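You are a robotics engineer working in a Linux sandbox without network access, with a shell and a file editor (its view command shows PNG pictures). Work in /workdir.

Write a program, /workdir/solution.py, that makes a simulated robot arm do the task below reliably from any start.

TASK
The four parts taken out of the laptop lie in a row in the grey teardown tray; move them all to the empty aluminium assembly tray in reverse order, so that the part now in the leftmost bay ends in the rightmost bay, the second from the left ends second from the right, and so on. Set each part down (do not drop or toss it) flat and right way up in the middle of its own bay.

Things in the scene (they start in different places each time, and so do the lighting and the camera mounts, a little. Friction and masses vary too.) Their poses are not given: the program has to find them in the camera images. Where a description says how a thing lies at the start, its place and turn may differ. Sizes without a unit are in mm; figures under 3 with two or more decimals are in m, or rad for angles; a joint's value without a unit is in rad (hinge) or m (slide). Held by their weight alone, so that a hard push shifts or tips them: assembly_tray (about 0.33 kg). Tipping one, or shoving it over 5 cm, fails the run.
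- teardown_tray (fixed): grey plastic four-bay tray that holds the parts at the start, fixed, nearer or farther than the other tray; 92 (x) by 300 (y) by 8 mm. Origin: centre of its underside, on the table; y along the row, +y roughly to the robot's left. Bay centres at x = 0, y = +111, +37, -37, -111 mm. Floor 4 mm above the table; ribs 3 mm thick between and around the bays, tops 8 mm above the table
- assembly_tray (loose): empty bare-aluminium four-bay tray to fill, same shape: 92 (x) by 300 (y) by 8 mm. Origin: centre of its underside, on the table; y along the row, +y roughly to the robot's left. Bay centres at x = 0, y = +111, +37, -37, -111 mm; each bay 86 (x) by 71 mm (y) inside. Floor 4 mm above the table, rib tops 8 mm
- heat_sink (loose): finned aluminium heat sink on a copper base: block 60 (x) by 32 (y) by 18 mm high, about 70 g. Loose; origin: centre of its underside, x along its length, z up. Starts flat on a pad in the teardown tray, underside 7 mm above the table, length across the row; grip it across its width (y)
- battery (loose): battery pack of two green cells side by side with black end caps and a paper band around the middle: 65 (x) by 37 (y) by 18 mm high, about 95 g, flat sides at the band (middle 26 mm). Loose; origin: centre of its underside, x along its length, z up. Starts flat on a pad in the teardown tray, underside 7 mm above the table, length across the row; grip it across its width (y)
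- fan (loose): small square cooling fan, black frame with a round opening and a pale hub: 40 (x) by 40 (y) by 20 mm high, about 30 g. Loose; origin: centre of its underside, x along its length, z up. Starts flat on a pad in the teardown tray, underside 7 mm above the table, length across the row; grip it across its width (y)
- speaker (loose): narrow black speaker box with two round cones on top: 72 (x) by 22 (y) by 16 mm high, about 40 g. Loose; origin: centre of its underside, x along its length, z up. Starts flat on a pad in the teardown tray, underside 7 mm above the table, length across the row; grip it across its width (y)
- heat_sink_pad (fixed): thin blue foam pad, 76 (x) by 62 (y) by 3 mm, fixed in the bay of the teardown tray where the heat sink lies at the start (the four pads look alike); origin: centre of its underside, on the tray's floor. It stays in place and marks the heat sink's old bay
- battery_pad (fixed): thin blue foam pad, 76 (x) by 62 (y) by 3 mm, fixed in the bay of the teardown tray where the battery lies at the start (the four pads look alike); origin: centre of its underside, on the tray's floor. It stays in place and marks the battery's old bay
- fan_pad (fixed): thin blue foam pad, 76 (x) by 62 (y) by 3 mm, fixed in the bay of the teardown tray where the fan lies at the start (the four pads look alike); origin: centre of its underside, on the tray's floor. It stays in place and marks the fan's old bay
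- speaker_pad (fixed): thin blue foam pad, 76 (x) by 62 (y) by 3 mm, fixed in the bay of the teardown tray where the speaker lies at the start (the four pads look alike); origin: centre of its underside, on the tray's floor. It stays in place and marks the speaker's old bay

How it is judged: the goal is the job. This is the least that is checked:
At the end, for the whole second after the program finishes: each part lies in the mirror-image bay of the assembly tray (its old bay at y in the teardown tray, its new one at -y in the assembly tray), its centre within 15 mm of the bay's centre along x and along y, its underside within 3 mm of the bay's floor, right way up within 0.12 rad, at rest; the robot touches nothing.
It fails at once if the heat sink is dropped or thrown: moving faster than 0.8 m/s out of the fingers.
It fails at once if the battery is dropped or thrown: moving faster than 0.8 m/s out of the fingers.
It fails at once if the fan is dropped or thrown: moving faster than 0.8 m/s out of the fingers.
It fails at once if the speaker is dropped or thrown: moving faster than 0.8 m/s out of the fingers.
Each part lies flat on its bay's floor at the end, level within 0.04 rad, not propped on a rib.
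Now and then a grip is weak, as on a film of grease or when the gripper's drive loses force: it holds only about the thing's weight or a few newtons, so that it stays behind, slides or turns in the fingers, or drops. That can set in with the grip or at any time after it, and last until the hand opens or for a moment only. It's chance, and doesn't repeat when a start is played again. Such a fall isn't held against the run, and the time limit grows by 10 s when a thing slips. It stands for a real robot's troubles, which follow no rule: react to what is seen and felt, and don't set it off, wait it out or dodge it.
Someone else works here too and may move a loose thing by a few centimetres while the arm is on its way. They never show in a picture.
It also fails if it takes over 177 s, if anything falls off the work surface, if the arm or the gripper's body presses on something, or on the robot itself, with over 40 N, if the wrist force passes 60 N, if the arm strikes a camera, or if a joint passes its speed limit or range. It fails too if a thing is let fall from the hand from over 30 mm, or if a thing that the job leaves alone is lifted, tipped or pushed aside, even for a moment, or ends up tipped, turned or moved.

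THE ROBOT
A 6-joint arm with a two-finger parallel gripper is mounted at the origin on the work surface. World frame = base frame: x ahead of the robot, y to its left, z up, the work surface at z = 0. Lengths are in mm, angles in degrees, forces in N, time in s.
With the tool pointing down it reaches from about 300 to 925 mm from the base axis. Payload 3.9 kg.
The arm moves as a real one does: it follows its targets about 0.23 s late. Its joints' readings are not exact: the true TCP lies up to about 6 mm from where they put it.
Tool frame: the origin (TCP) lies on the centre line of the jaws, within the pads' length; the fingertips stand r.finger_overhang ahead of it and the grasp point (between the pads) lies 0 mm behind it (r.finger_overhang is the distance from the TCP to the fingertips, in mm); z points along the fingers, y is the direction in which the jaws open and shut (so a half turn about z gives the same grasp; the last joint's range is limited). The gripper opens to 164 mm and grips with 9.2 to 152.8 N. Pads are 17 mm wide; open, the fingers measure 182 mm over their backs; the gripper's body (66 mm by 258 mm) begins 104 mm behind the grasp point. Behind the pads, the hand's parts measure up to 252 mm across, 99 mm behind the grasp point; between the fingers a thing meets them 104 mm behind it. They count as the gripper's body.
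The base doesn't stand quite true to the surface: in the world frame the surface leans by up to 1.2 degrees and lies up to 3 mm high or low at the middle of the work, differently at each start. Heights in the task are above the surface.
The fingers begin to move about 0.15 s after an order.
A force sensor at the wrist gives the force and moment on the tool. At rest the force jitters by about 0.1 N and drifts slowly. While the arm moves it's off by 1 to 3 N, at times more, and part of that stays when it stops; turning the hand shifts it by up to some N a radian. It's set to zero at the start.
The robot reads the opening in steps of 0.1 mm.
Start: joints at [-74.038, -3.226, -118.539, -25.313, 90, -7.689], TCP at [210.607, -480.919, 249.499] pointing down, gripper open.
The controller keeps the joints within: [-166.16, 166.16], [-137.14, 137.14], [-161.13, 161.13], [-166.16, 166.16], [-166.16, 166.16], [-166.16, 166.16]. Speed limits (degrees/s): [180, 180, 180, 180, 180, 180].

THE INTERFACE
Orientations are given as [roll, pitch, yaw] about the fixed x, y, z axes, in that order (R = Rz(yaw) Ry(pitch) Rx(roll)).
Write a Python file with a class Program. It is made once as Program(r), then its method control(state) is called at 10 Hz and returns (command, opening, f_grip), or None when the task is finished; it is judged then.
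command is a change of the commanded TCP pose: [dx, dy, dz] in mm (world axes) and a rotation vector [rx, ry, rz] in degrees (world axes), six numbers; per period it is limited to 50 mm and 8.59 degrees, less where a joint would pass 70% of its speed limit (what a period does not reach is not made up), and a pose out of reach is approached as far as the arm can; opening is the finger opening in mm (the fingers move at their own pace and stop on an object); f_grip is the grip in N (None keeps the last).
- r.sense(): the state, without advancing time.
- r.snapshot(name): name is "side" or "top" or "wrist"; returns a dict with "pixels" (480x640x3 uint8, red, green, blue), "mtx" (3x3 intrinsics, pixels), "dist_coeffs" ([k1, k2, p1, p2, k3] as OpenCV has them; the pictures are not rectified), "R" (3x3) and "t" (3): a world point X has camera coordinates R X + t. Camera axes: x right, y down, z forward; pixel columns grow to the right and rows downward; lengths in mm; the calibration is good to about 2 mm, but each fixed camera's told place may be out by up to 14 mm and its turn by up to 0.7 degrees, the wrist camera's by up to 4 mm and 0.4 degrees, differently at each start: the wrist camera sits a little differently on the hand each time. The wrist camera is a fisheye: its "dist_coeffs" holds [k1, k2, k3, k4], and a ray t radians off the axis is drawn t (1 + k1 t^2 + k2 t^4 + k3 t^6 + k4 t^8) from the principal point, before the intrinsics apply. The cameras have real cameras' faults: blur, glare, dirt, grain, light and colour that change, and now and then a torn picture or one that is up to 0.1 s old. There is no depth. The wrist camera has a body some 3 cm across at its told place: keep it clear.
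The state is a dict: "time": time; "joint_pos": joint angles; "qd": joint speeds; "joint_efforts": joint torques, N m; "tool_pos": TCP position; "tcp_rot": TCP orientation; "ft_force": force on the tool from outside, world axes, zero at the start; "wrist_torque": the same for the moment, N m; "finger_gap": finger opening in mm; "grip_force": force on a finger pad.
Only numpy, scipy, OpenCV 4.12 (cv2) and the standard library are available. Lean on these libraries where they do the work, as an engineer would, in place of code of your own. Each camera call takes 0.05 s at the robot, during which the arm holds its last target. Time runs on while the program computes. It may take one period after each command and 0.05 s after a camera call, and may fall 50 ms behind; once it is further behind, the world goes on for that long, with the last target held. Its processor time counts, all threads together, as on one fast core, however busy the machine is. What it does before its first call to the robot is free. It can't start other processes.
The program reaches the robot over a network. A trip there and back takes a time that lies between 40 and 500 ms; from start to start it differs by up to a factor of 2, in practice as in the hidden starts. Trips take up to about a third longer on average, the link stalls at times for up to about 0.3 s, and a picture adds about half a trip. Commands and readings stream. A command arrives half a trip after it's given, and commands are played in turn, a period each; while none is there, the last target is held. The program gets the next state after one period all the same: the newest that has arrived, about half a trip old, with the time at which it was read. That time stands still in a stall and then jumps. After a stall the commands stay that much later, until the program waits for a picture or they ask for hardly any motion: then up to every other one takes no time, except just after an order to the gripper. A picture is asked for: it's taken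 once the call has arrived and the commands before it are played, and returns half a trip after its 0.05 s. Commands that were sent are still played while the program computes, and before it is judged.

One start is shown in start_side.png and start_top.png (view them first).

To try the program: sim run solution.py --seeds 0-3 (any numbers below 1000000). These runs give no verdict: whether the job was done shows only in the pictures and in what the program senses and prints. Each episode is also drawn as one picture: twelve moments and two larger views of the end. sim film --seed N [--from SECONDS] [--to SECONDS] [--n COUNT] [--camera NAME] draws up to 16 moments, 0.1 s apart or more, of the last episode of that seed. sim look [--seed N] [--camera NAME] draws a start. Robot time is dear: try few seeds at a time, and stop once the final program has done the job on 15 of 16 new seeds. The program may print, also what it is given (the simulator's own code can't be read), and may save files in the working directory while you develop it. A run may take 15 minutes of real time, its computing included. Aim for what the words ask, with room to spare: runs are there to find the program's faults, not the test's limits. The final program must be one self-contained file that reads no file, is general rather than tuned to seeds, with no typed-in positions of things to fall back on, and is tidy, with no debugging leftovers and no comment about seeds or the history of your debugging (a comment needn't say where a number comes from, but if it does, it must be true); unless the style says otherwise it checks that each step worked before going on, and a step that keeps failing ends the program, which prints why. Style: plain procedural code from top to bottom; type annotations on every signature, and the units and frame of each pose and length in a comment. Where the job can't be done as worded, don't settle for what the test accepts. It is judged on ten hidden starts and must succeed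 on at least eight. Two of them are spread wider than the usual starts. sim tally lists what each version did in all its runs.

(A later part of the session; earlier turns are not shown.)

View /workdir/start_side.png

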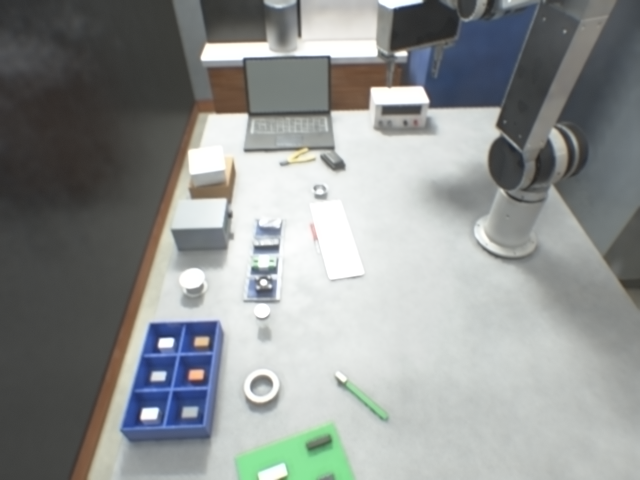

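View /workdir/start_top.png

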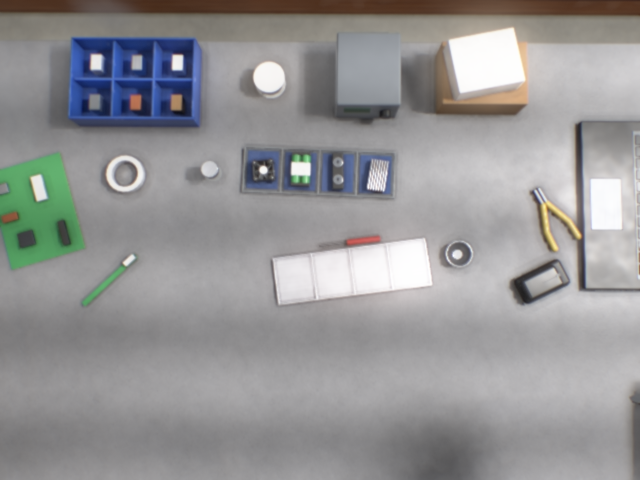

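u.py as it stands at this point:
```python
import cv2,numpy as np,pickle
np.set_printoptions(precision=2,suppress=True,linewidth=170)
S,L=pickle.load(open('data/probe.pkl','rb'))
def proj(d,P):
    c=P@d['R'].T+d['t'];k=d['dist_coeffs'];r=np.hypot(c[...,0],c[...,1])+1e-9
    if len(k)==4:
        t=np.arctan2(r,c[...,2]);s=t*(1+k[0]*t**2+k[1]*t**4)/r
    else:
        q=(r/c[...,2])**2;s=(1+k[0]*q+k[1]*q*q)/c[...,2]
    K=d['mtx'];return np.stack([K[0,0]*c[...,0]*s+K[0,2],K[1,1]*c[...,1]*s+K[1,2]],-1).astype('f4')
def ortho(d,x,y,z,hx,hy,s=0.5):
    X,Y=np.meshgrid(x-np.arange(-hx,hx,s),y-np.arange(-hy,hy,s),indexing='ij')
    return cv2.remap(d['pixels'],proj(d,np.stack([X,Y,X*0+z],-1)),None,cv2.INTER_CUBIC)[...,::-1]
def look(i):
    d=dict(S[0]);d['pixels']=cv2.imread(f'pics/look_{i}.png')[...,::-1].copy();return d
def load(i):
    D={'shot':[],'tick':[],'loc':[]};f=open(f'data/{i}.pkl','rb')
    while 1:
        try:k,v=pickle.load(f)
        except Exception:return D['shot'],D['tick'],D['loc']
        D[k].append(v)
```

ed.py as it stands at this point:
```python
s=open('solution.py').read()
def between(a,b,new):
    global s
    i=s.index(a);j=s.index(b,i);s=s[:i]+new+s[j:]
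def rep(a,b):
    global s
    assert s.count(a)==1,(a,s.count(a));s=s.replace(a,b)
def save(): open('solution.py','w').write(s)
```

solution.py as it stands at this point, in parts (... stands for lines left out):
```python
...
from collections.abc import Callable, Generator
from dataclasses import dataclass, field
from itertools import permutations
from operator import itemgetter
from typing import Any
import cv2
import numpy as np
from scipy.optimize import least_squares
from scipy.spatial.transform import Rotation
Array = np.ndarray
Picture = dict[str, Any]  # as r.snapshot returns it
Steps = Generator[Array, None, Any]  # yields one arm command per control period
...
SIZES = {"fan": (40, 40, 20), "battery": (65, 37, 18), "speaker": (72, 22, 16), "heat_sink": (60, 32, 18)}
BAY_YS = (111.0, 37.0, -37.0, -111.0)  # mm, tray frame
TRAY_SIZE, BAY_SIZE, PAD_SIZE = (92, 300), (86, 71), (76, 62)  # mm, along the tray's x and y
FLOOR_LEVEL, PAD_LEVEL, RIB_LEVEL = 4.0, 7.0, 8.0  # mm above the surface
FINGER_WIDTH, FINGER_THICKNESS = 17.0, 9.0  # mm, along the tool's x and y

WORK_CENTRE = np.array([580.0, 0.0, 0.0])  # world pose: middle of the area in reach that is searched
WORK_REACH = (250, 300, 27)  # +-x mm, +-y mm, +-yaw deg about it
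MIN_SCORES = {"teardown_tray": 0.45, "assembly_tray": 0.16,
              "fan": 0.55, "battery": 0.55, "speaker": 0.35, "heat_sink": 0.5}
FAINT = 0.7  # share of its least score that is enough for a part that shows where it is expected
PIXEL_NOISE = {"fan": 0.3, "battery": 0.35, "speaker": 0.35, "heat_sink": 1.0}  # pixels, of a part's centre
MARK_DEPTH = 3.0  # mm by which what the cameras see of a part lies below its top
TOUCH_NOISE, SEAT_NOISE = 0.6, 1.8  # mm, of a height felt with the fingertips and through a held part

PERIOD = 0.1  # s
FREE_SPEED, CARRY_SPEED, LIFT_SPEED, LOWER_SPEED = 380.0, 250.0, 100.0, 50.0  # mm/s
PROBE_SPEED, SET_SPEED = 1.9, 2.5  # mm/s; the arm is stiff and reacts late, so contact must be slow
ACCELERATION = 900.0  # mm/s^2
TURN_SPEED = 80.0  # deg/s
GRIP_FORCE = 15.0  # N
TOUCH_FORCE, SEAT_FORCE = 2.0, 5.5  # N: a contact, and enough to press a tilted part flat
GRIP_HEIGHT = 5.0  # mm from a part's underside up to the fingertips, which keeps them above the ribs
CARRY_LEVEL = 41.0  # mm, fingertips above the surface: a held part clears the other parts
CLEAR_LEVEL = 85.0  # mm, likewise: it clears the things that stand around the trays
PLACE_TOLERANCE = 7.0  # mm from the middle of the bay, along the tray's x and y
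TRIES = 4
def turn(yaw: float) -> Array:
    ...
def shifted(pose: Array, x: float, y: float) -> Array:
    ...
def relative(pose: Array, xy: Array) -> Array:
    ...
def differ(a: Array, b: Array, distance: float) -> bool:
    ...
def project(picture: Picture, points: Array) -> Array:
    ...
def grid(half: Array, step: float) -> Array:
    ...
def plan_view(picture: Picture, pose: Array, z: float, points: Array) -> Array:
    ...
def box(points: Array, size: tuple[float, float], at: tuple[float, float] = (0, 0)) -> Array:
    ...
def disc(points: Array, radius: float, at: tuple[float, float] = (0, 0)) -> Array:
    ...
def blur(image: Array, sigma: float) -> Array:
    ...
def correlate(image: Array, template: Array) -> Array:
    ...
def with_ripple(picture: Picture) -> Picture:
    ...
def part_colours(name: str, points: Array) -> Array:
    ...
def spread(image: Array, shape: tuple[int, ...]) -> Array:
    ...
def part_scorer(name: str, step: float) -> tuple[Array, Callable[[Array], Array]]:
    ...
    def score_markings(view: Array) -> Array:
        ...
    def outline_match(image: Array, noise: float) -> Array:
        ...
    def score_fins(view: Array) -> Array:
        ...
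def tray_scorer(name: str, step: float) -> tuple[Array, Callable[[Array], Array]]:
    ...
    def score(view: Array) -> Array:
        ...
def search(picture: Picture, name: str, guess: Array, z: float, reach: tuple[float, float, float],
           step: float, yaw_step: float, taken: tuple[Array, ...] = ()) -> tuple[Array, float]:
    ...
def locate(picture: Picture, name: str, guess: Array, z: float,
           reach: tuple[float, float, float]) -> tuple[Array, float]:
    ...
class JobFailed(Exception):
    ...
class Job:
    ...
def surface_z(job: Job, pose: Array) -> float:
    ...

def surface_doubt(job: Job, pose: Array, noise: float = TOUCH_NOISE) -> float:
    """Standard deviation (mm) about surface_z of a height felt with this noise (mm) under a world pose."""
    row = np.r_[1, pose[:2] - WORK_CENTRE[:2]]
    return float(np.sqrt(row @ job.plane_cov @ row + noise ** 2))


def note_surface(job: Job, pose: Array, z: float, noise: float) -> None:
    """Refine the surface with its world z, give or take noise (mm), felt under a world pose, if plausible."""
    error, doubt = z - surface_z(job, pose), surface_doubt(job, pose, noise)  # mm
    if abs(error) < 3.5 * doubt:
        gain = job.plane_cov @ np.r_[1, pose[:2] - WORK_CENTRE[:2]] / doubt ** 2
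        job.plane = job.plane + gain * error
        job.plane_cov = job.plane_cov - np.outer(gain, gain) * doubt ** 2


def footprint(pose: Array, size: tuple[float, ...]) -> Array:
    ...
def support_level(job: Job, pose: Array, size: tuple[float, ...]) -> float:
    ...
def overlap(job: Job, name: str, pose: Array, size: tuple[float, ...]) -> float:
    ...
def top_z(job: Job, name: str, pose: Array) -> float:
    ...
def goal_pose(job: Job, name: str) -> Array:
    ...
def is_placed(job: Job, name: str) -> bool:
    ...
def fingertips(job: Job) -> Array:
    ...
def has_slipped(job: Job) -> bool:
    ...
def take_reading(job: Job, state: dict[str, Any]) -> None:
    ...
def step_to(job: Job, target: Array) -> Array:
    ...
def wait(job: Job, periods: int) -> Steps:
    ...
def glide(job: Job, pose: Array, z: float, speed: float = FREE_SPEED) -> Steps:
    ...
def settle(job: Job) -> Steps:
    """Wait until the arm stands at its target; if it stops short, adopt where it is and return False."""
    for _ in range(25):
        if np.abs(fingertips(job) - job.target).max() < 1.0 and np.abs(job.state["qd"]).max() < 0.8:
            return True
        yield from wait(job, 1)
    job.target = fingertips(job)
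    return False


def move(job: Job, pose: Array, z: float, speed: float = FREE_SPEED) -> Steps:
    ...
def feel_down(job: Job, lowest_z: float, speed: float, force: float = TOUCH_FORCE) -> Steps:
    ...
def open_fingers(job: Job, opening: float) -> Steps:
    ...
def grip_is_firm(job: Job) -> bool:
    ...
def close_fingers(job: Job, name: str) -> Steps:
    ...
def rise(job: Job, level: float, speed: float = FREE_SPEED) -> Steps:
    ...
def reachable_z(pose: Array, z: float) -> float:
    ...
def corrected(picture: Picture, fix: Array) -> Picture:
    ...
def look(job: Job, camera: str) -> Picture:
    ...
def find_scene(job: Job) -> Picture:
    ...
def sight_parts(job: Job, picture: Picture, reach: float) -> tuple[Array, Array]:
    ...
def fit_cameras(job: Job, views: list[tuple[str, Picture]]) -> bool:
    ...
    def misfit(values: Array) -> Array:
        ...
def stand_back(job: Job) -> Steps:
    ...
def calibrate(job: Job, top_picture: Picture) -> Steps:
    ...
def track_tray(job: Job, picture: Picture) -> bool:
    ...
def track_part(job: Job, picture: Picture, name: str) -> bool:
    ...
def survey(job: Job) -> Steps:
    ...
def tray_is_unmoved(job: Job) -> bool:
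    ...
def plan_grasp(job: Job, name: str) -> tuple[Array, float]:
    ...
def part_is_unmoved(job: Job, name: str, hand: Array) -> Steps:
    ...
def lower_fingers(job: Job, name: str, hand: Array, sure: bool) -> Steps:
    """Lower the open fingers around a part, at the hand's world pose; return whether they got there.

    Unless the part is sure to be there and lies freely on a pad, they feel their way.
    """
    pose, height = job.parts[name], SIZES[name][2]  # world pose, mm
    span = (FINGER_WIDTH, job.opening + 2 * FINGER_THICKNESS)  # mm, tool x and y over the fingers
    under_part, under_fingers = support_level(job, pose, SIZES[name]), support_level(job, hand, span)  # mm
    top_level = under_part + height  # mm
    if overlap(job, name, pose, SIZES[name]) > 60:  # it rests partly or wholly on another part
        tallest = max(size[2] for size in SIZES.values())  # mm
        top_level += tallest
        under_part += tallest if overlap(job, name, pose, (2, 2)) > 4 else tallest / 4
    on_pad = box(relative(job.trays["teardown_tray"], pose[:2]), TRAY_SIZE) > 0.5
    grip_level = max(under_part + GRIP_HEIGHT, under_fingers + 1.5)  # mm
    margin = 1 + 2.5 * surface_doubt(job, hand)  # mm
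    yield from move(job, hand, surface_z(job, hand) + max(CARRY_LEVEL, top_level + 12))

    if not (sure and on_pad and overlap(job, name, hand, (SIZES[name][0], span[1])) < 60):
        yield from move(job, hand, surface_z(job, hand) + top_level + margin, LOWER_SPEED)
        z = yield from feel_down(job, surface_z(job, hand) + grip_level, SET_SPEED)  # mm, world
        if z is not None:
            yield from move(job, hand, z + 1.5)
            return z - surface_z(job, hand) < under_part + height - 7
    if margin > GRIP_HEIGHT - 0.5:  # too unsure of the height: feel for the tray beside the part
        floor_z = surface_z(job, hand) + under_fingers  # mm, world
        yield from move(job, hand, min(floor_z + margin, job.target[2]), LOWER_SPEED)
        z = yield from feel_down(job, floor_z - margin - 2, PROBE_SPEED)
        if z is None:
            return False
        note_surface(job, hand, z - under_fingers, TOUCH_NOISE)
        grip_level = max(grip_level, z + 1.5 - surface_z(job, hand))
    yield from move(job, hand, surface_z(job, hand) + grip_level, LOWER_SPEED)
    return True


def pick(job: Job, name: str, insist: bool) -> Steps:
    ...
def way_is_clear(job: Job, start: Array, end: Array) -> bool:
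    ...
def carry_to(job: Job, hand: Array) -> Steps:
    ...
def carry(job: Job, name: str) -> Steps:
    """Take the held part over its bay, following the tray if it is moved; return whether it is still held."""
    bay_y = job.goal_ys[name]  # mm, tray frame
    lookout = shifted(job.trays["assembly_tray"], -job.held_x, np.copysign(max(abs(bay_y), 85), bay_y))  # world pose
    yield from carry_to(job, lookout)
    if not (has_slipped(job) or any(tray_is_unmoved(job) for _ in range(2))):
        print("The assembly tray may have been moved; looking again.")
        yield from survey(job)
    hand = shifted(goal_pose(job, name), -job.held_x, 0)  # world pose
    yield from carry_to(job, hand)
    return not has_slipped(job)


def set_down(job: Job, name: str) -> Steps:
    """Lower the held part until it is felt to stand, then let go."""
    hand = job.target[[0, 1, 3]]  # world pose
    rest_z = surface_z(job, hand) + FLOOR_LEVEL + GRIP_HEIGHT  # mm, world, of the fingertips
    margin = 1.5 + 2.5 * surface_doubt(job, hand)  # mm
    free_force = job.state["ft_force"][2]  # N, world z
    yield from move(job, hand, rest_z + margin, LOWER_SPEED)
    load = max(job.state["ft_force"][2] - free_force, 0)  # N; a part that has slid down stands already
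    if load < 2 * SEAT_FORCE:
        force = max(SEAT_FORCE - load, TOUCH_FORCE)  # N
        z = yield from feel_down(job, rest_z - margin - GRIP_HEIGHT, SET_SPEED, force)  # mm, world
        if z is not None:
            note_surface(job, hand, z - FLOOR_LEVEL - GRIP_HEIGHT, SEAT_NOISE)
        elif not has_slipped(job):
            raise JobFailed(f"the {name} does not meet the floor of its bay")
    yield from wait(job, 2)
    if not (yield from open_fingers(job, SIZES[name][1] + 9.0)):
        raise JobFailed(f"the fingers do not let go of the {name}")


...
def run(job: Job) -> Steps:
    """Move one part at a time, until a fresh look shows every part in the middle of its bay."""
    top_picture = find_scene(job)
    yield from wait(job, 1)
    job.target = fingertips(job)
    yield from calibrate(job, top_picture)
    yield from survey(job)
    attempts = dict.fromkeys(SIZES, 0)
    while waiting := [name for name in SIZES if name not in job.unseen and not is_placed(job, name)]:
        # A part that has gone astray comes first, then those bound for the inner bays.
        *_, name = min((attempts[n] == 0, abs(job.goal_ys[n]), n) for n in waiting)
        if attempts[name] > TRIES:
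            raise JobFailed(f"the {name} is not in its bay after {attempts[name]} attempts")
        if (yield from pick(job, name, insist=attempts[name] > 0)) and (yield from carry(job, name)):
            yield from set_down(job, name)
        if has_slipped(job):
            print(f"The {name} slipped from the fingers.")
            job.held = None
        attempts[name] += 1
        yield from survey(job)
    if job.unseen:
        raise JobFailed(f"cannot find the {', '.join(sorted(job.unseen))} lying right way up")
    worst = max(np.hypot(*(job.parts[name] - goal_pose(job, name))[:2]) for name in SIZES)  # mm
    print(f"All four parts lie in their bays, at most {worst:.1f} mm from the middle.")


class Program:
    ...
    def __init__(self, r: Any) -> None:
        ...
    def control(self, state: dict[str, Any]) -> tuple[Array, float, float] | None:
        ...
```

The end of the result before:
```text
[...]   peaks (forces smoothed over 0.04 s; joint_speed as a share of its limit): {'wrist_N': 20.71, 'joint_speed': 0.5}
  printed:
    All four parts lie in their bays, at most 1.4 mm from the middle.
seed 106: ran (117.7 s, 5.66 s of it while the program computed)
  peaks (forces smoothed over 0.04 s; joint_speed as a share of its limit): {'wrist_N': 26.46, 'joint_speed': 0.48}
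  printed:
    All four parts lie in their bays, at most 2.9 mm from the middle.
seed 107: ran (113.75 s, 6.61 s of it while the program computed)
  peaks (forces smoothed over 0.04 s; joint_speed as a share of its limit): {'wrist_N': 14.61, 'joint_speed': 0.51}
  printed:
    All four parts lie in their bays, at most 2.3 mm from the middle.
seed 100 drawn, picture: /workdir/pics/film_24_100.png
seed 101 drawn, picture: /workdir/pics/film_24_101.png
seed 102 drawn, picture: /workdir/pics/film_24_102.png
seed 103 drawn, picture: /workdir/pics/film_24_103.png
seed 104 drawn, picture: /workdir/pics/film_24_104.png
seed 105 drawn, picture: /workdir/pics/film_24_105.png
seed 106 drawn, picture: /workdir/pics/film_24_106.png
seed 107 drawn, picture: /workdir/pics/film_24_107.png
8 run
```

```bash
cd /workdir; cat dbg.py wrap.py > dev.py; sim run dev.py --seeds 102 | tee o.txt; ID=$(grep -oP 'ID \K\d+' o.txt); python3 -c "
from u import *
Sh,T,Lo=load('$ID')
for st,t,o,h in T[-150:-70]+T[-70::5]: print(st['time'],t,st['tool_pos']-[0,0,11]-t[:3],st['ft_force'],np.abs(st['qd']).max().round(1),o,round(st['finger_gap'],1),round(st['grip_force'],1))
"
```

View /workdir/pics/film_24_102.png

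```text
seed 102: ran (116.08 s, 3.97 s of it while the program computed)
  peaks (forces smoothed over 0.04 s; joint_speed as a share of its limit): {'wrist_N': 30.71, 'joint_speed': 0.5}
  printed:
    ID 78995
    calib [ 0.2 -0.1 -0.1 -2.1 -4.5 -1.  -0.  -0.  -0.   0.  -1.9  0.5 -1.9] [ 2.55 13.55] [4 4 4 3] 1.2
    20.8417 wrist battery [-0.76 -0.08  0.64] 0.94
    29.1833 touch 9.47308919035391 7.127815358309593 8.911693723532714
    34.8833 check [-0.08  0.73  0.  ] 0.18
    41.925 set 9.95938285642697 8.389896294060797 6.91766019548106
    48.4083 wrist speaker [ 0.51 -0.39  1.71] 0.45
    56.6083 check [-0.21 -0.28  0.  ] 0.18
    65.425 set 5.250308470790806 10.30090945864407 5.020157660760306
    71.85 wrist fan [ 0.41 -0.26  0.52] 0.8
    79.3833 touch 7.7489957461756624 7.661894484972574 5.146497949408809
    84.9833 check [-0.11 -0.41  0.  ] 0.22
    89.375 set 11.820153102048842 9.45043756774868 4.655365299253268
    95.825 wrist heat_sink [ 3.23 -0.63 -1.4 ] 0.73
    104.9333 check [0.2  0.68 0.  ] 0.21
    109.8583 set 9.281543859918166 7.33435905263844 4.84997264410395
    All four parts lie in their bays, at most 1.0 mm from the middle.
    final fan[ 0.3 -0.6 -1. ] battery[-0.6  0.  -0.9] speaker[-0.6  0.8 -0.1] heat_sink[-0.9  0.5 -0.3]
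seed 102 drawn, picture: /workdir/pics/film_25_102.png
1 run
98.0917 [501.55 161.1   33.33  -0.2 ] [ 0.05 -0.4  10.59] [-0.3   0.09 -0.08] 0.1 46 46.0 0.0
98.2333 [501.55 161.1   28.85  -0.2 ] [ 0.08 -0.41 15.02] [-0.27  0.07 -0.12] 0.1 46 46.0 0.0
98.3333 [501.55 161.1   24.37  -0.2 ] [ 0.08 -0.44 19.47] [-0.31  0.06  0.21] 0.1 46 46.0 0.0
98.425 [501.55 161.1   20.33  -0.2 ] [ 0.16 -0.41 23.42] [-0.5  -0.16  0.11] 0.7 46 46.0 0.0
98.5083 [501.55 161.1   17.12  -0.2 ] [ 0.38 -0.32 26.21] [-0.17  0.06  0.15] 2.0 46 46.0 0.0
98.625 [501.55 161.1   15.06  -0.2 ] [ 1.09 -0.22 26.92] [-0.03  0.29  0.66] 4.6 46 46.0 0.0
98.7167 [501.55 161.1   14.35  -0.2 ] [ 1.01 -0.27 25.19] [-0.69  0.04  0.7 ] 6.2 46 46.0 0.0
98.8333 [501.55 161.1   14.35  -0.2 ] [ 0.57 -0.33 20.84] [-0.37  0.18 -0.52] 8.0 46 46.0 0.0
98.9083 [501.55 161.1   14.35  -0.2 ] [ 0.4  -0.36 17.71] [-0.38  0.07 -0.07] 8.7 46 46.0 0.0
99.025 [501.55 161.1   14.35  -0.2 ] [ 0.24 -0.38 12.72] [-0.47  0.3   0.21] 8.6 46 46.0 0.0
99.05 [501.55 161.1   14.35  -0.2 ] [ 0.23 -0.39 11.68] [-0.4   0.58  0.49] 8.5 46 46.0 0.0
99.05 [501.55 161.1   14.35  -0.2 ] [ 0.23 -0.39 11.68] [-0.4   0.58  0.49] 8.5 46 46.0 0.0
99.3167 [501.55 161.1   14.35  -0.2 ] [ 0.07 -0.4   3.09] [-0.47  0.44 -0.55] 4.1 46 46.0 0.0
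99.4333 [501.55 161.1   14.35  -0.2 ] [ 0.09 -0.44  1.5 ] [-0.44  0.16  0.11] 1.9 46 46.0 0.0
99.5333 [501.55 161.1   14.35  -0.2 ] [ 0.11 -0.4   0.94] [-0.53  0.12 -0.05] 0.8 46 46.0 0.0
99.6333 [501.55 161.1   14.35  -0.2 ] [ 0.13 -0.39  0.71] [-0.55  0.41  0.13] 0.4 26.5 46.0 0.0
99.7083 [501.55 161.1   14.35  -0.2 ] [ 0.11 -0.4   0.61] [-0.42  0.2  -0.04] 0.2 26.5 46.0 0.0
99.7833 [501.55 161.1   14.35  -0.2 ] [ 0.12 -0.41  0.58] [-0.52  0.29 -0.03] 0.1 26.5 46.0 0.0
99.9167 [501.55 161.1   14.35  -0.2 ] [ 0.13 -0.39  0.53] [-0.44  0.28 -0.05] 0.1 26.5 46.0 0.0
100.0333 [501.55 161.1   14.35  -0.2 ] [ 0.09 -0.4   0.48] [-0.47  0.21 -0.02] 0.0 26.5 46.0 0.0
100.1417 [501.55 161.1   14.35  -0.2 ] [ 0.1 -0.4  0.5] [-0.54  0.19 -0.1 ] 0.0 26.5 46.0 0.0
100.225 [501.55 161.1   14.35  -0.2 ] [ 0.04 -0.39  0.44] [-0.53  0.22  0.06] 0.1 26.5 45.5 0.0
100.325 [501.55 161.1   14.35  -0.2 ] [ 0.08 -0.41  0.47] [-0.43  0.21  0.11] 0.0 26.5 34.6 0.0
100.4333 [501.55 161.1   14.35  -0.2 ] [ 0.09 -0.42  0.48] [-0.44  0.33 -0.18] 0.0 26.5 31.9 14.9
100.4333 [501.55 161.1   14.35  -0.2 ] [ 0.09 -0.42  0.48] [-0.44  0.33 -0.18] 0.0 26.5 31.9 14.9
100.6333 [501.55 161.1   14.35  -0.2 ] [ 0.09 -0.44  0.47] [-0.41  0.26 -0.17] 0.0 26.5 31.9 14.9
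100.725 [501.55 161.1   17.12  -0.2 ] [ 0.09 -0.43 -2.3 ] [-0.48  0.38 -0.2 ] 0.1 26.5 31.9 14.9
100.8417 [501.55 161.1   24.37  -0.2 ] [ 0.07 -0.44 -9.56] [-0.39  0.37 -0.22] 0.1 26.5 31.9 14.9
100.9167 [501.55 161.1   33.33  -0.2 ] [  0.09  -0.43 -18.52] [-0.47  0.25 -0.22] 0.1 26.5 31.9 14.9
101.0417 [501.55 161.1   40.58  -0.2 ] [  0.06  -0.42 -25.78] [-0.52  0.31 -0.24] 0.1 26.5 31.9 14.9
101.125 [501.55 161.1   43.35  -0.2 ] [  0.07  -0.43 -28.55] [-0.45  0.32 -0.17] 0.1 26.5 31.9 14.9
101.2417 [501.55 161.1   43.35  -0.2 ] [  0.07  -0.42 -28.54] [-0.52  0.31 -0.24] 0.1 26.5 31.9 14.9
101.3167 [501.55 161.1   43.35  -0.2 ] [  0.03  -0.45 -28.42] [-0.18  0.42 -0.9 ] 2.1 26.5 31.9 14.9
101.4417 [501.55 161.1   43.35  -0.2 ] [ -1.13  -0.67 -25.89] [-0.54 -0.38 -1.84] 9.6 26.5 31.9 14.9
101.5417 [501.55 161.1   43.35  -0.2 ] [ -0.97  -0.61 -20.03] [ 0.14 -0.41 -0.87] 13.8 26.5 31.9 14.9
101.6333 [501.55 161.1   43.35  -0.2 ] [ -0.37  -0.51 -13.14] [ 0.07  0.05 -0.76] 14.5 26.5 31.9 14.9
101.7333 [501.55 161.1   43.35  -0.2 ] [ 0.07 -0.44 -6.58] [-0.14  0.1  -0.82] 10.7 26.5 31.9 14.9
101.8417 [501.55 161.1   43.35  -0.2 ] [ 0.2  -0.42 -2.36] [ 0.19 -0.02 -0.21] 5.4 26.5 31.9 14.9
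101.9167 [501.55 161.1   43.35  -0.2 ] [ 0.08 -0.4  -1.07] [-0.26  0.74 -0.69] 3.0 26.5 31.9 14.9
102.025 [501.55 161.1   43.35  -0.2 ] [ 0.01 -0.44 -0.2 ] [-0.18  0.07 -0.67] 1.3 26.5 31.9 14.9
102.125 [502.47 159.45  43.32  -0.19] [-0.91  1.19  0.15] [-0.34  0.01 -0.63] 0.5 26.5 31.9 14.9
102.225 [505.2  154.55  43.25  -0.17] [-3.66  6.09  0.34] [-0.28 -0.12 -0.65] 0.2 26.5 31.9 14.9
102.3333 [509.68 146.52  43.13  -0.12] [-8.1  14.13  0.57] [-0.38  0.06 -0.78] 0.1 26.5 31.9 14.9
102.4417 [515.79 135.54  42.97  -0.06] [-14.21  25.11   0.76] [-0.2   0.08 -0.54] 0.1 26.5 31.9 14.9
102.4917 [523.39 121.91  42.76   0.01] [-21.76  38.78   1.02] [-0.2   0.07 -0.72] 0.1 26.5 31.9 14.9
102.625 [532.29 105.94  42.52   0.1 ] [-30.68  54.73   1.25] [-0.23 -0.   -0.67] 0.1 26.5 31.9 14.9
102.725 [542.26  88.03  42.25   0.2 ] [-40.51  72.34   1.54] [-0.44  0.55 -0.61] 0.9 26.5 31.9 14.9
102.8333 [553.07  68.63  41.96   0.31] [-50.08  89.89   2.18] [-0.45  0.65 -0.58] 3.6 26.5 31.9 14.9
102.9083 [564.45  48.22  41.66   0.42] [-59.68 107.49   2.74] [-0.64  0.21 -0.79] 6.0 26.5 31.9 14.9
103.0083 [576.11  27.28  41.34   0.53] [-67.89 122.23   2.85] [-1.    1.69 -0.4 ] 9.3 26.5 31.9 14.9
103.1333 [587.77   6.35  41.03   0.65] [-73.05 131.48   2.74] [-1.14  0.37 -0.47] 13.3 26.5 31.9 14.9
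103.2417 [599.15 -14.07  40.72   0.76] [-76.84 138.44   2.72] [-0.12  0.72 -0.72] 16.3 26.5 31.9 14.9
103.3333 [609.96 -33.47  40.43   0.87] [-79.98 144.29   2.74] [ 1.34  0.47 -0.93] 18.2 26.5 31.9 14.9
103.4167 [619.93 -51.37  40.16   0.97] [-82.16 148.39   2.78] [-1.82  0.53 -0.07] 19.7 26.5 31.9 14.9
103.4833 [628.83 -67.34  39.92   1.06] [-84.33 152.48   2.84] [-0.72  0.29  0.11] 20.5 26.5 31.9 14.9
103.6167 [636.43 -80.98  39.72   1.13] [-77.54 140.49   2.66] [ 0.76  0.97 -0.82] 21.3 26.5 31.9 14.9
103.725 [642.54 -91.95  39.55   1.19] [-71.42 129.56   2.46] [ 0.06 -0.02 -0.63] 21.1 26.5 31.9 14.9
103.8333 [647.02 -99.99  39.43   1.24] [-63.45 115.29   2.27] [-0.54 -0.17 -1.48] 20.2 26.5 31.9 14.9
103.925 [ 649.75 -104.89   39.36    1.26] [-55.88 101.58   2.01] [-1.08 -1.3  -1.26] 19.1 26.5 31.9 14.9
104.0167 [ 650.67 -106.54   39.33    1.27] [-46.86  85.16   1.75] [-0.81 -0.   -0.91] 19.0 26.5 31.9 14.9
104.1333 [ 650.67 -106.54   39.33    1.27] [-35.01  63.65   1.46] [-0.28 -0.87 -0.55] 18.4 26.5 31.9 14.9
104.2333 [ 650.67 -106.54   39.33    1.27] [-25.93  47.02   1.19] [-0.11 -0.74 -1.39] 17.2 26.5 31.9 14.9
104.3333 [ 650.67 -106.54   39.33    1.27] [-18.04  32.59   0.95] [-0.6  -0.48 -2.03] 15.2 26.5 31.9 14.9
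104.425 [ 650.67 -106.54   39.33    1.27] [-12.02  21.6    0.77] [-0.38 -0.49 -0.46] 12.8 26.5 31.9 14.9
104.525 [ 650.67 -106.54   39.33    1.27] [-6.87 12.32  0.64] [-0.12 -1.23 -1.13] 9.6 26.5 31.9 14.9
104.6417 [ 650.67 -106.54   39.33    1.27] [-2.98  5.2   0.53] [ 0.25  0.01 -0.65] 5.4 26.5 31.9 14.9
104.7167 [ 650.67 -106.54   39.33    1.27] [-1.62  2.68  0.46] [-0.45 -0.4  -0.46] 3.1 26.5 31.9 14.9
104.8083 [ 650.67 -106.54   39.33    1.27] [-0.72  1.07  0.46] [-0.26 -0.2  -0.46] 1.5 26.5 31.9 14.9
104.9333 [ 650.67 -106.54   39.33    1.27] [-0.21  0.2   0.44] [-0.4 -0.1 -0.9] 0.6 26.5 31.9 14.9
105.675 [ 650.67 -106.54   38.52    1.27] [ 0.1  -0.43  1.3 ] [-0.2   0.03 -0.87] 0.1 26.5 31.9 14.9
105.775 [ 650.67 -106.54   36.16    1.27] [ 0.08 -0.39  3.63] [-0.22  0.01 -0.88] 0.1 26.5 31.9 14.9
105.875 [ 650.67 -106.54   32.55    1.27] [ 0.06 -0.42  7.23] [-0.26  0.08 -0.83] 0.1 26.5 31.9 14.9
105.9333 [ 650.67 -106.54   28.12    1.27] [ 0.07 -0.4  11.7 ] [-0.29  0.01 -0.78] 0.1 26.5 31.9 14.9
105.9333 [ 650.67 -106.54   23.4     1.27] [ 0.07 -0.4  16.41] [-0.29  0.01 -0.78] 0.1 26.5 31.9 14.9
105.9333 [ 650.67 -106.54   18.97    1.27] [ 0.07 -0.4  20.84] [-0.29  0.01 -0.78] 0.1 26.5 31.9 14.9
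106.275 [ 650.67 -106.54   15.36    1.27] [-0.12 -0.4  23.83] [-0.4   0.11 -1.12] 0.4 26.5 31.9 14.9
106.3333 [ 650.67 -106.54   13.      1.27] [-0.04 -0.39 26.09] [-0.32  0.16 -0.87] 0.5 26.5 31.9 14.9
106.4667 [ 650.67 -106.54   12.18    1.27] [ 0.19 -0.45 26.83] [-0.41  0.14 -1.04] 1.1 26.5 31.9 14.9
106.5417 [ 650.67 -106.54   12.18    1.27] [ 0.44 -0.53 26.32] [-0.48  0.45 -0.92] 2.1 26.5 31.9 14.9
106.65 [ 650.67 -106.54   12.18    1.27] [ 0.92 -0.63 24.5 ] [-0.22 -0.07 -0.26] 4.0 26.5 31.9 14.9
106.7333 [ 650.67 -106.54   12.18    1.27] [ 0.73 -0.62 21.73] [-0.94  0.12 -0.73] 5.2 26.5 31.9 14.9
107.275 [ 650.67 -106.54   12.18    1.27] [ 0.04 -0.38  2.16] [-0.3   0.06 -1.13] 2.1 26.5 31.9 14.9
107.7417 [ 650.67 -106.54   11.18    1.27] [ 0.1  -0.48  1.54] [-0.26 -0.09 -0.64] 0.1 26.5 31.9 14.9
108.2417 [ 650.67 -106.54    9.93    1.27] [ 0.08 -0.47  2.31] [-0.23  0.03 -0.53] 0.3 26.5 31.9 14.9
108.7833 [ 650.67 -106.54    8.68    1.27] [ 0.09 -0.46  2.22] [-0.11 -0.15 -0.86] 0.4 26.5 31.9 14.9
109.275 [ 650.67 -106.54    7.43    1.27] [ 0.08 -0.49  2.23] [-0.21  0.12 -0.62] 0.4 26.5 31.9 14.9
109.75 [ 650.67 -106.54    9.58    1.27] [ 0.71 -0.65 -0.33] [-1.64  0.47  8.31] 0.4 26.5 31.9 14.9
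110.2667 [ 650.67 -106.54    9.58    1.27] [ 0.93 -0.69 -0.32] [ 0.63 -0.42  5.4 ] 2.5 41.0 31.9 14.9
110.7833 [ 650.67 -106.54   13.26    1.27] [-0.13 -0.37 -3.58] [-0.61  0.2  -0.13] 0.1 41.0 40.6 0.0
111.25 [ 650.67 -106.54   80.25    1.27] [ -0.05  -0.43 -70.24] [-0.57  0.04  0.05] 0.7 41.0 41.0 0.0
111.7583 [ 591.52 -106.54   84.05    1.  ] [ 59.45  -0.5  -31.11] [-0.01  0.    0.83] 20.8 41.0 41.0 0.0
112.25 [ 435.94 -106.54   84.37    0.27] [197.62  -0.6   -0.55] [1.64 0.12 0.1 ] 23.4 41.0 41.0 0.0
112.7583 [ 376.8  -106.54   84.49    0.  ] [126.58  -1.65   1.13] [ 0.06 -1.57 -0.72] 47.1 41.0 41.0 0.0
113.225 [ 376.8  -106.54   84.49    0.  ] [15.01 -0.9   1.01] [-2.47  0.07  0.19] 15.3 41.0 41.0 0.0
```

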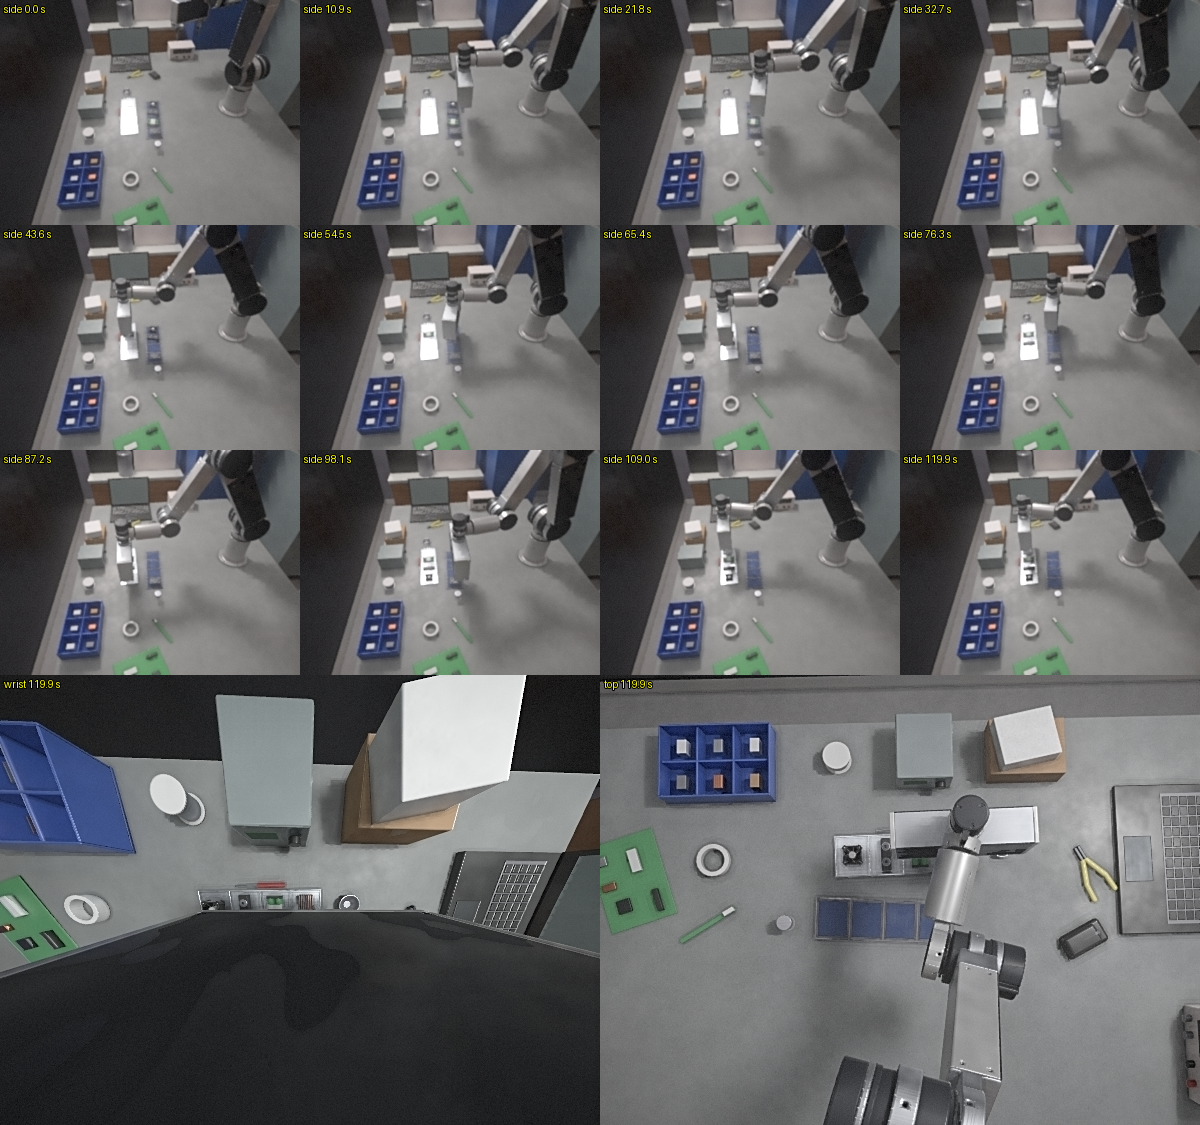

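```bash
cd /workdir; python3 -c "
from u import *
for i,a,b in (('78995',61.5,66.3),('43572',99.5,102.5)):
 Sh,T,Lo=load(i)
 for st,t,o,h in T[::2]:
  if a<st['time']<b: print(st['time'],round(t[2],2),round(st['tool_pos'][2]-11,2),st['ft_force'],o,round(st['finger_gap'],1),round(st['grip_force'],1))
"
```

```text
61.6083 11.57 13.85 [ 0.1   0.18 -0.62] 16.5 21.8 15.0
61.8333 11.07 13.26 [-0.03 -0.19 -0.65] 16.5 21.8 15.0
62.0333 10.57 12.83 [-0.08 -0.19 -0.84] 16.5 21.8 15.0
62.1833 10.07 12.4 [-0.19 -0.12 -0.54] 16.5 21.8 15.0
62.3917 9.57 11.89 [-0.09 -0.08 -0.56] 16.5 21.8 15.0
62.6333 9.07 11.31 [-0.22 -0.19 -0.26] 16.5 21.8 15.0
62.825 8.57 10.89 [-0.64 -0.11  0.93] 16.5 21.8 15.0
63.0417 8.07 10.47 [-0.51 -0.23  1.59] 16.5 21.8 15.0
63.2333 7.57 9.91 [-0.06 -0.03  1.61] 16.5 21.8 15.0
63.4333 7.07 9.32 [-0.22 -0.08  1.63] 16.5 21.8 15.0
63.6083 6.57 8.85 [-0.16 -0.16  1.7 ] 16.5 21.8 15.0
63.8333 6.07 8.25 [-0.14 -0.14  1.46] 16.5 21.8 15.0
64.0333 5.57 7.78 [-0.21  0.03  1.28] 16.5 21.8 15.0
64.2333 5.07 7.29 [-0.43 -0.28  1.31] 16.5 21.8 15.0
64.425 4.57 6.79 [-0.32  0.24  1.59] 16.5 21.8 15.0
64.6 4.07 6.38 [-0.48  0.12  1.29] 16.5 21.8 15.0
64.825 3.57 5.82 [-0.48  0.08  1.29] 16.5 21.8 15.0
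65.025 3.07 5.36 [-1.1   0.02  2.73] 16.5 21.8 15.7
65.2417 6.75 5.25 [-0.87 -0.29  6.76] 16.5 21.8 17.0
65.425 5.55 5.25 [-0.93  0.    9.9 ] 16.5 22.0 16.8
65.6167 5.55 5.19 [-0.97 -0.09 13.09] 31.0 22.0 16.9
65.825 5.55 5.23 [0.1  0.07 6.51] 31.0 22.0 15.3
66.0167 5.55 5.31 [ 0.08 -0.2   2.87] 31.0 21.8 16.3
66.2333 5.55 5.43 [-0.12 -0.62  0.09] 31.0 26.8 0.2
99.6417 15.46 30.56 [-0.54  0.07 -1.29] 26.5 31.8 15.0
99.825 15.46 22.72 [-0.34  0.11 -0.94] 26.5 31.8 15.0
100.0167 15.46 17.66 [-0.32 -0.51 -0.77] 26.5 31.8 15.0
100.2417 15.21 16.19 [-0.58 -0.57 -0.47] 26.5 31.8 15.0
100.3667 14.71 16.04 [-0.55 -0.36 -0.51] 26.5 31.8 15.0
100.6417 14.21 15.96 [-0.53 -0.32 -0.64] 26.5 31.8 15.0
100.8333 13.71 15.84 [-0.62 -0.33 -0.58] 26.5 31.8 15.0
101.0333 13.21 15.45 [-0.64 -0.14 -0.48] 26.5 31.8 15.0
101.2417 12.71 15.05 [-0.78 -0.11  1.1 ] 26.5 31.8 15.0
101.4333 12.21 14.76 [-1.58 -0.06  3.95] 26.5 31.8 15.0
101.6417 14.82 14.37 [-2.58  0.24  8.14] 26.5 31.8 15.0
101.775 14.82 14.35 [-3.31  0.39 12.06] 26.5 31.8 15.0
102.025 14.82 14.31 [-5.07  0.01 18.83] 41.0 31.8 15.0
102.1917 14.82 14.48 [ 0.05 -0.28  2.76] 41.0 31.8 15.0
102.4417 14.82 14.77 [-0.45 -0.44  0.81] 41.0 31.8 15.0
```

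```bash
cd /workdir; cp dbg.py solution.py; python3 - <<'E'
from ed import *
import ed
rep('''felt under a world pose, if plausible."""
    error, doubt = z - surface_z(job, pose), surface_doubt(job, pose, noise)  # mm
    if abs(error) < 3.5 * doubt:''','''felt under a world pose.

    A reading more than gate standard deviations from what was expected is ignored.
    """
    error, doubt = z - surface_z(job, pose), surface_doubt(job, pose, noise)  # mm
    if abs(error) < gate * doubt:''')
rep('z: float, noise: float) -> None','z: float, noise: float, gate: float) -> None')
rep('under_fingers, TOUCH_NOISE)','under_fingers, TOUCH_NOISE, gate=3.5)')
rep('GRIP_HEIGHT, SEAT_NOISE)','GRIP_HEIGHT, SEAT_NOISE, gate=2.0)')
rep('''    yield from move(job, hand, rest_z + margin, LOWER_SPEED)
    load = max(job.state["ft_force"][2] - free_force, 0)  # N; a part that has slid down stands already
    if load < 2 * SEAT_FORCE:
''','''    yield from glide(job, hand, rest_z + margin, LOWER_SPEED)
    yield from settle(job)
    load = max(job.state["ft_force"][2] - free_force, 0)  # N
    if load > 2 * SEAT_FORCE:  # the part hung low in the fingers and stands already: ease off
        yield step_to(job, np.r_[hand[:2], fingertips(job)[2], hand[2]])
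    else:
''')
rep('margin = 1.5 + 2.5 *','margin = 2.5 + 2.5 *')
rep('.max() < 1.0 and','.max() < 1.5 and')
rep('''    yield from survey(job)
    attempts =''','''    yield from survey(job)
    yield from wait(job, 1)
    job.target = fingertips(job)  # the arm is at rest, so this removes any offset between orders and readings
    attempts =''')
rep('FAINT = 0.7 ','FAINT = 0.6 ')
open('dbg.py','w').write(ed.s)
ed.s=''.join(l for l in ed.s.splitlines(True) if '#DBG' not in l)
save()
E
sim run solution.py --seeds 200-207
```

```text
seed 200: ran (106.58 s, 4.72 s of it while the program computed)
  peaks (forces smoothed over 0.04 s; joint_speed as a share of its limit): {'wrist_N': 23.07, 'joint_speed': 0.5}
  printed:
    All four parts lie in their bays, at most 1.6 mm from the middle.
seed 201: ran (118.36 s, 5.4 s of it while the program computed)
  peaks (forces smoothed over 0.04 s; joint_speed as a share of its limit): {'wrist_N': 31.98, 'joint_speed': 0.53}
  printed:
    All four parts lie in their bays, at most 4.2 mm from the middle.
seed 202: ran (122.16 s, 7.32 s of it while the program computed)
  peaks (forces smoothed over 0.04 s; joint_speed as a share of its limit): {'wrist_N': 28.55, 'joint_speed': 0.51}
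  printed:
    All four parts lie in their bays, at most 1.5 mm from the middle.
seed 203: ran (112.0 s, 5.58 s of it while the program computed)
  peaks (forces smoothed over 0.04 s; joint_speed as a share of its limit): {'wrist_N': 18.22, 'joint_speed': 0.49}
  printed:
    All four parts lie in their bays, at most 1.8 mm from the middle.
seed 204: ran (106.29 s, 4.74 s of it while the program computed)
  peaks (forces smoothed over 0.04 s; joint_speed as a share of its limit): {'wrist_N': 17.92, 'joint_speed': 0.48}
  printed:
    All four parts lie in their bays, at most 1.7 mm from the middle.
seed 205: ran (109.39 s, 4.56 s of it while the program computed)
  peaks (forces smoothed over 0.04 s; joint_speed as a share of its limit): {'wrist_N': 19.89, 'joint_speed': 0.52}
  printed:
    All four parts lie in their bays, at most 2.9 mm from the middle.
seed 206: ran (111.87 s, 4.56 s of it while the program computed)
  peaks (forces smoothed over 0.04 s; joint_speed as a share of its limit): {'wrist_N': 26.04, 'joint_speed': 0.51}
  printed:
    All four parts lie in their bays, at most 2.5 mm from the middle.
seed 207: ran (112.77 s, 4.67 s of it while the program computed)
  peaks (forces smoothed over 0.04 s; joint_speed as a share of its limit): {'wrist_N': 19.06, 'joint_speed': 0.51}
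  printed:
    All four parts lie in their bays, at most 1.6 mm from the middle.
seed 200 drawn, picture: /workdir/pics/film_33_200.png
seed 201 drawn, picture: /workdir/pics/film_33_201.png
seed 202 drawn, picture: /workdir/pics/film_33_202.png
seed 203 drawn, picture: /workdir/pics/film_33_203.png
seed 204 drawn, picture: /workdir/pics/film_33_204.png
seed 205 drawn, picture: /workdir/pics/film_33_205.png
seed 206 drawn, picture: /workdir/pics/film_33_206.png
seed 207 drawn, picture: /workdir/pics/film_33_207.png
8 run
```

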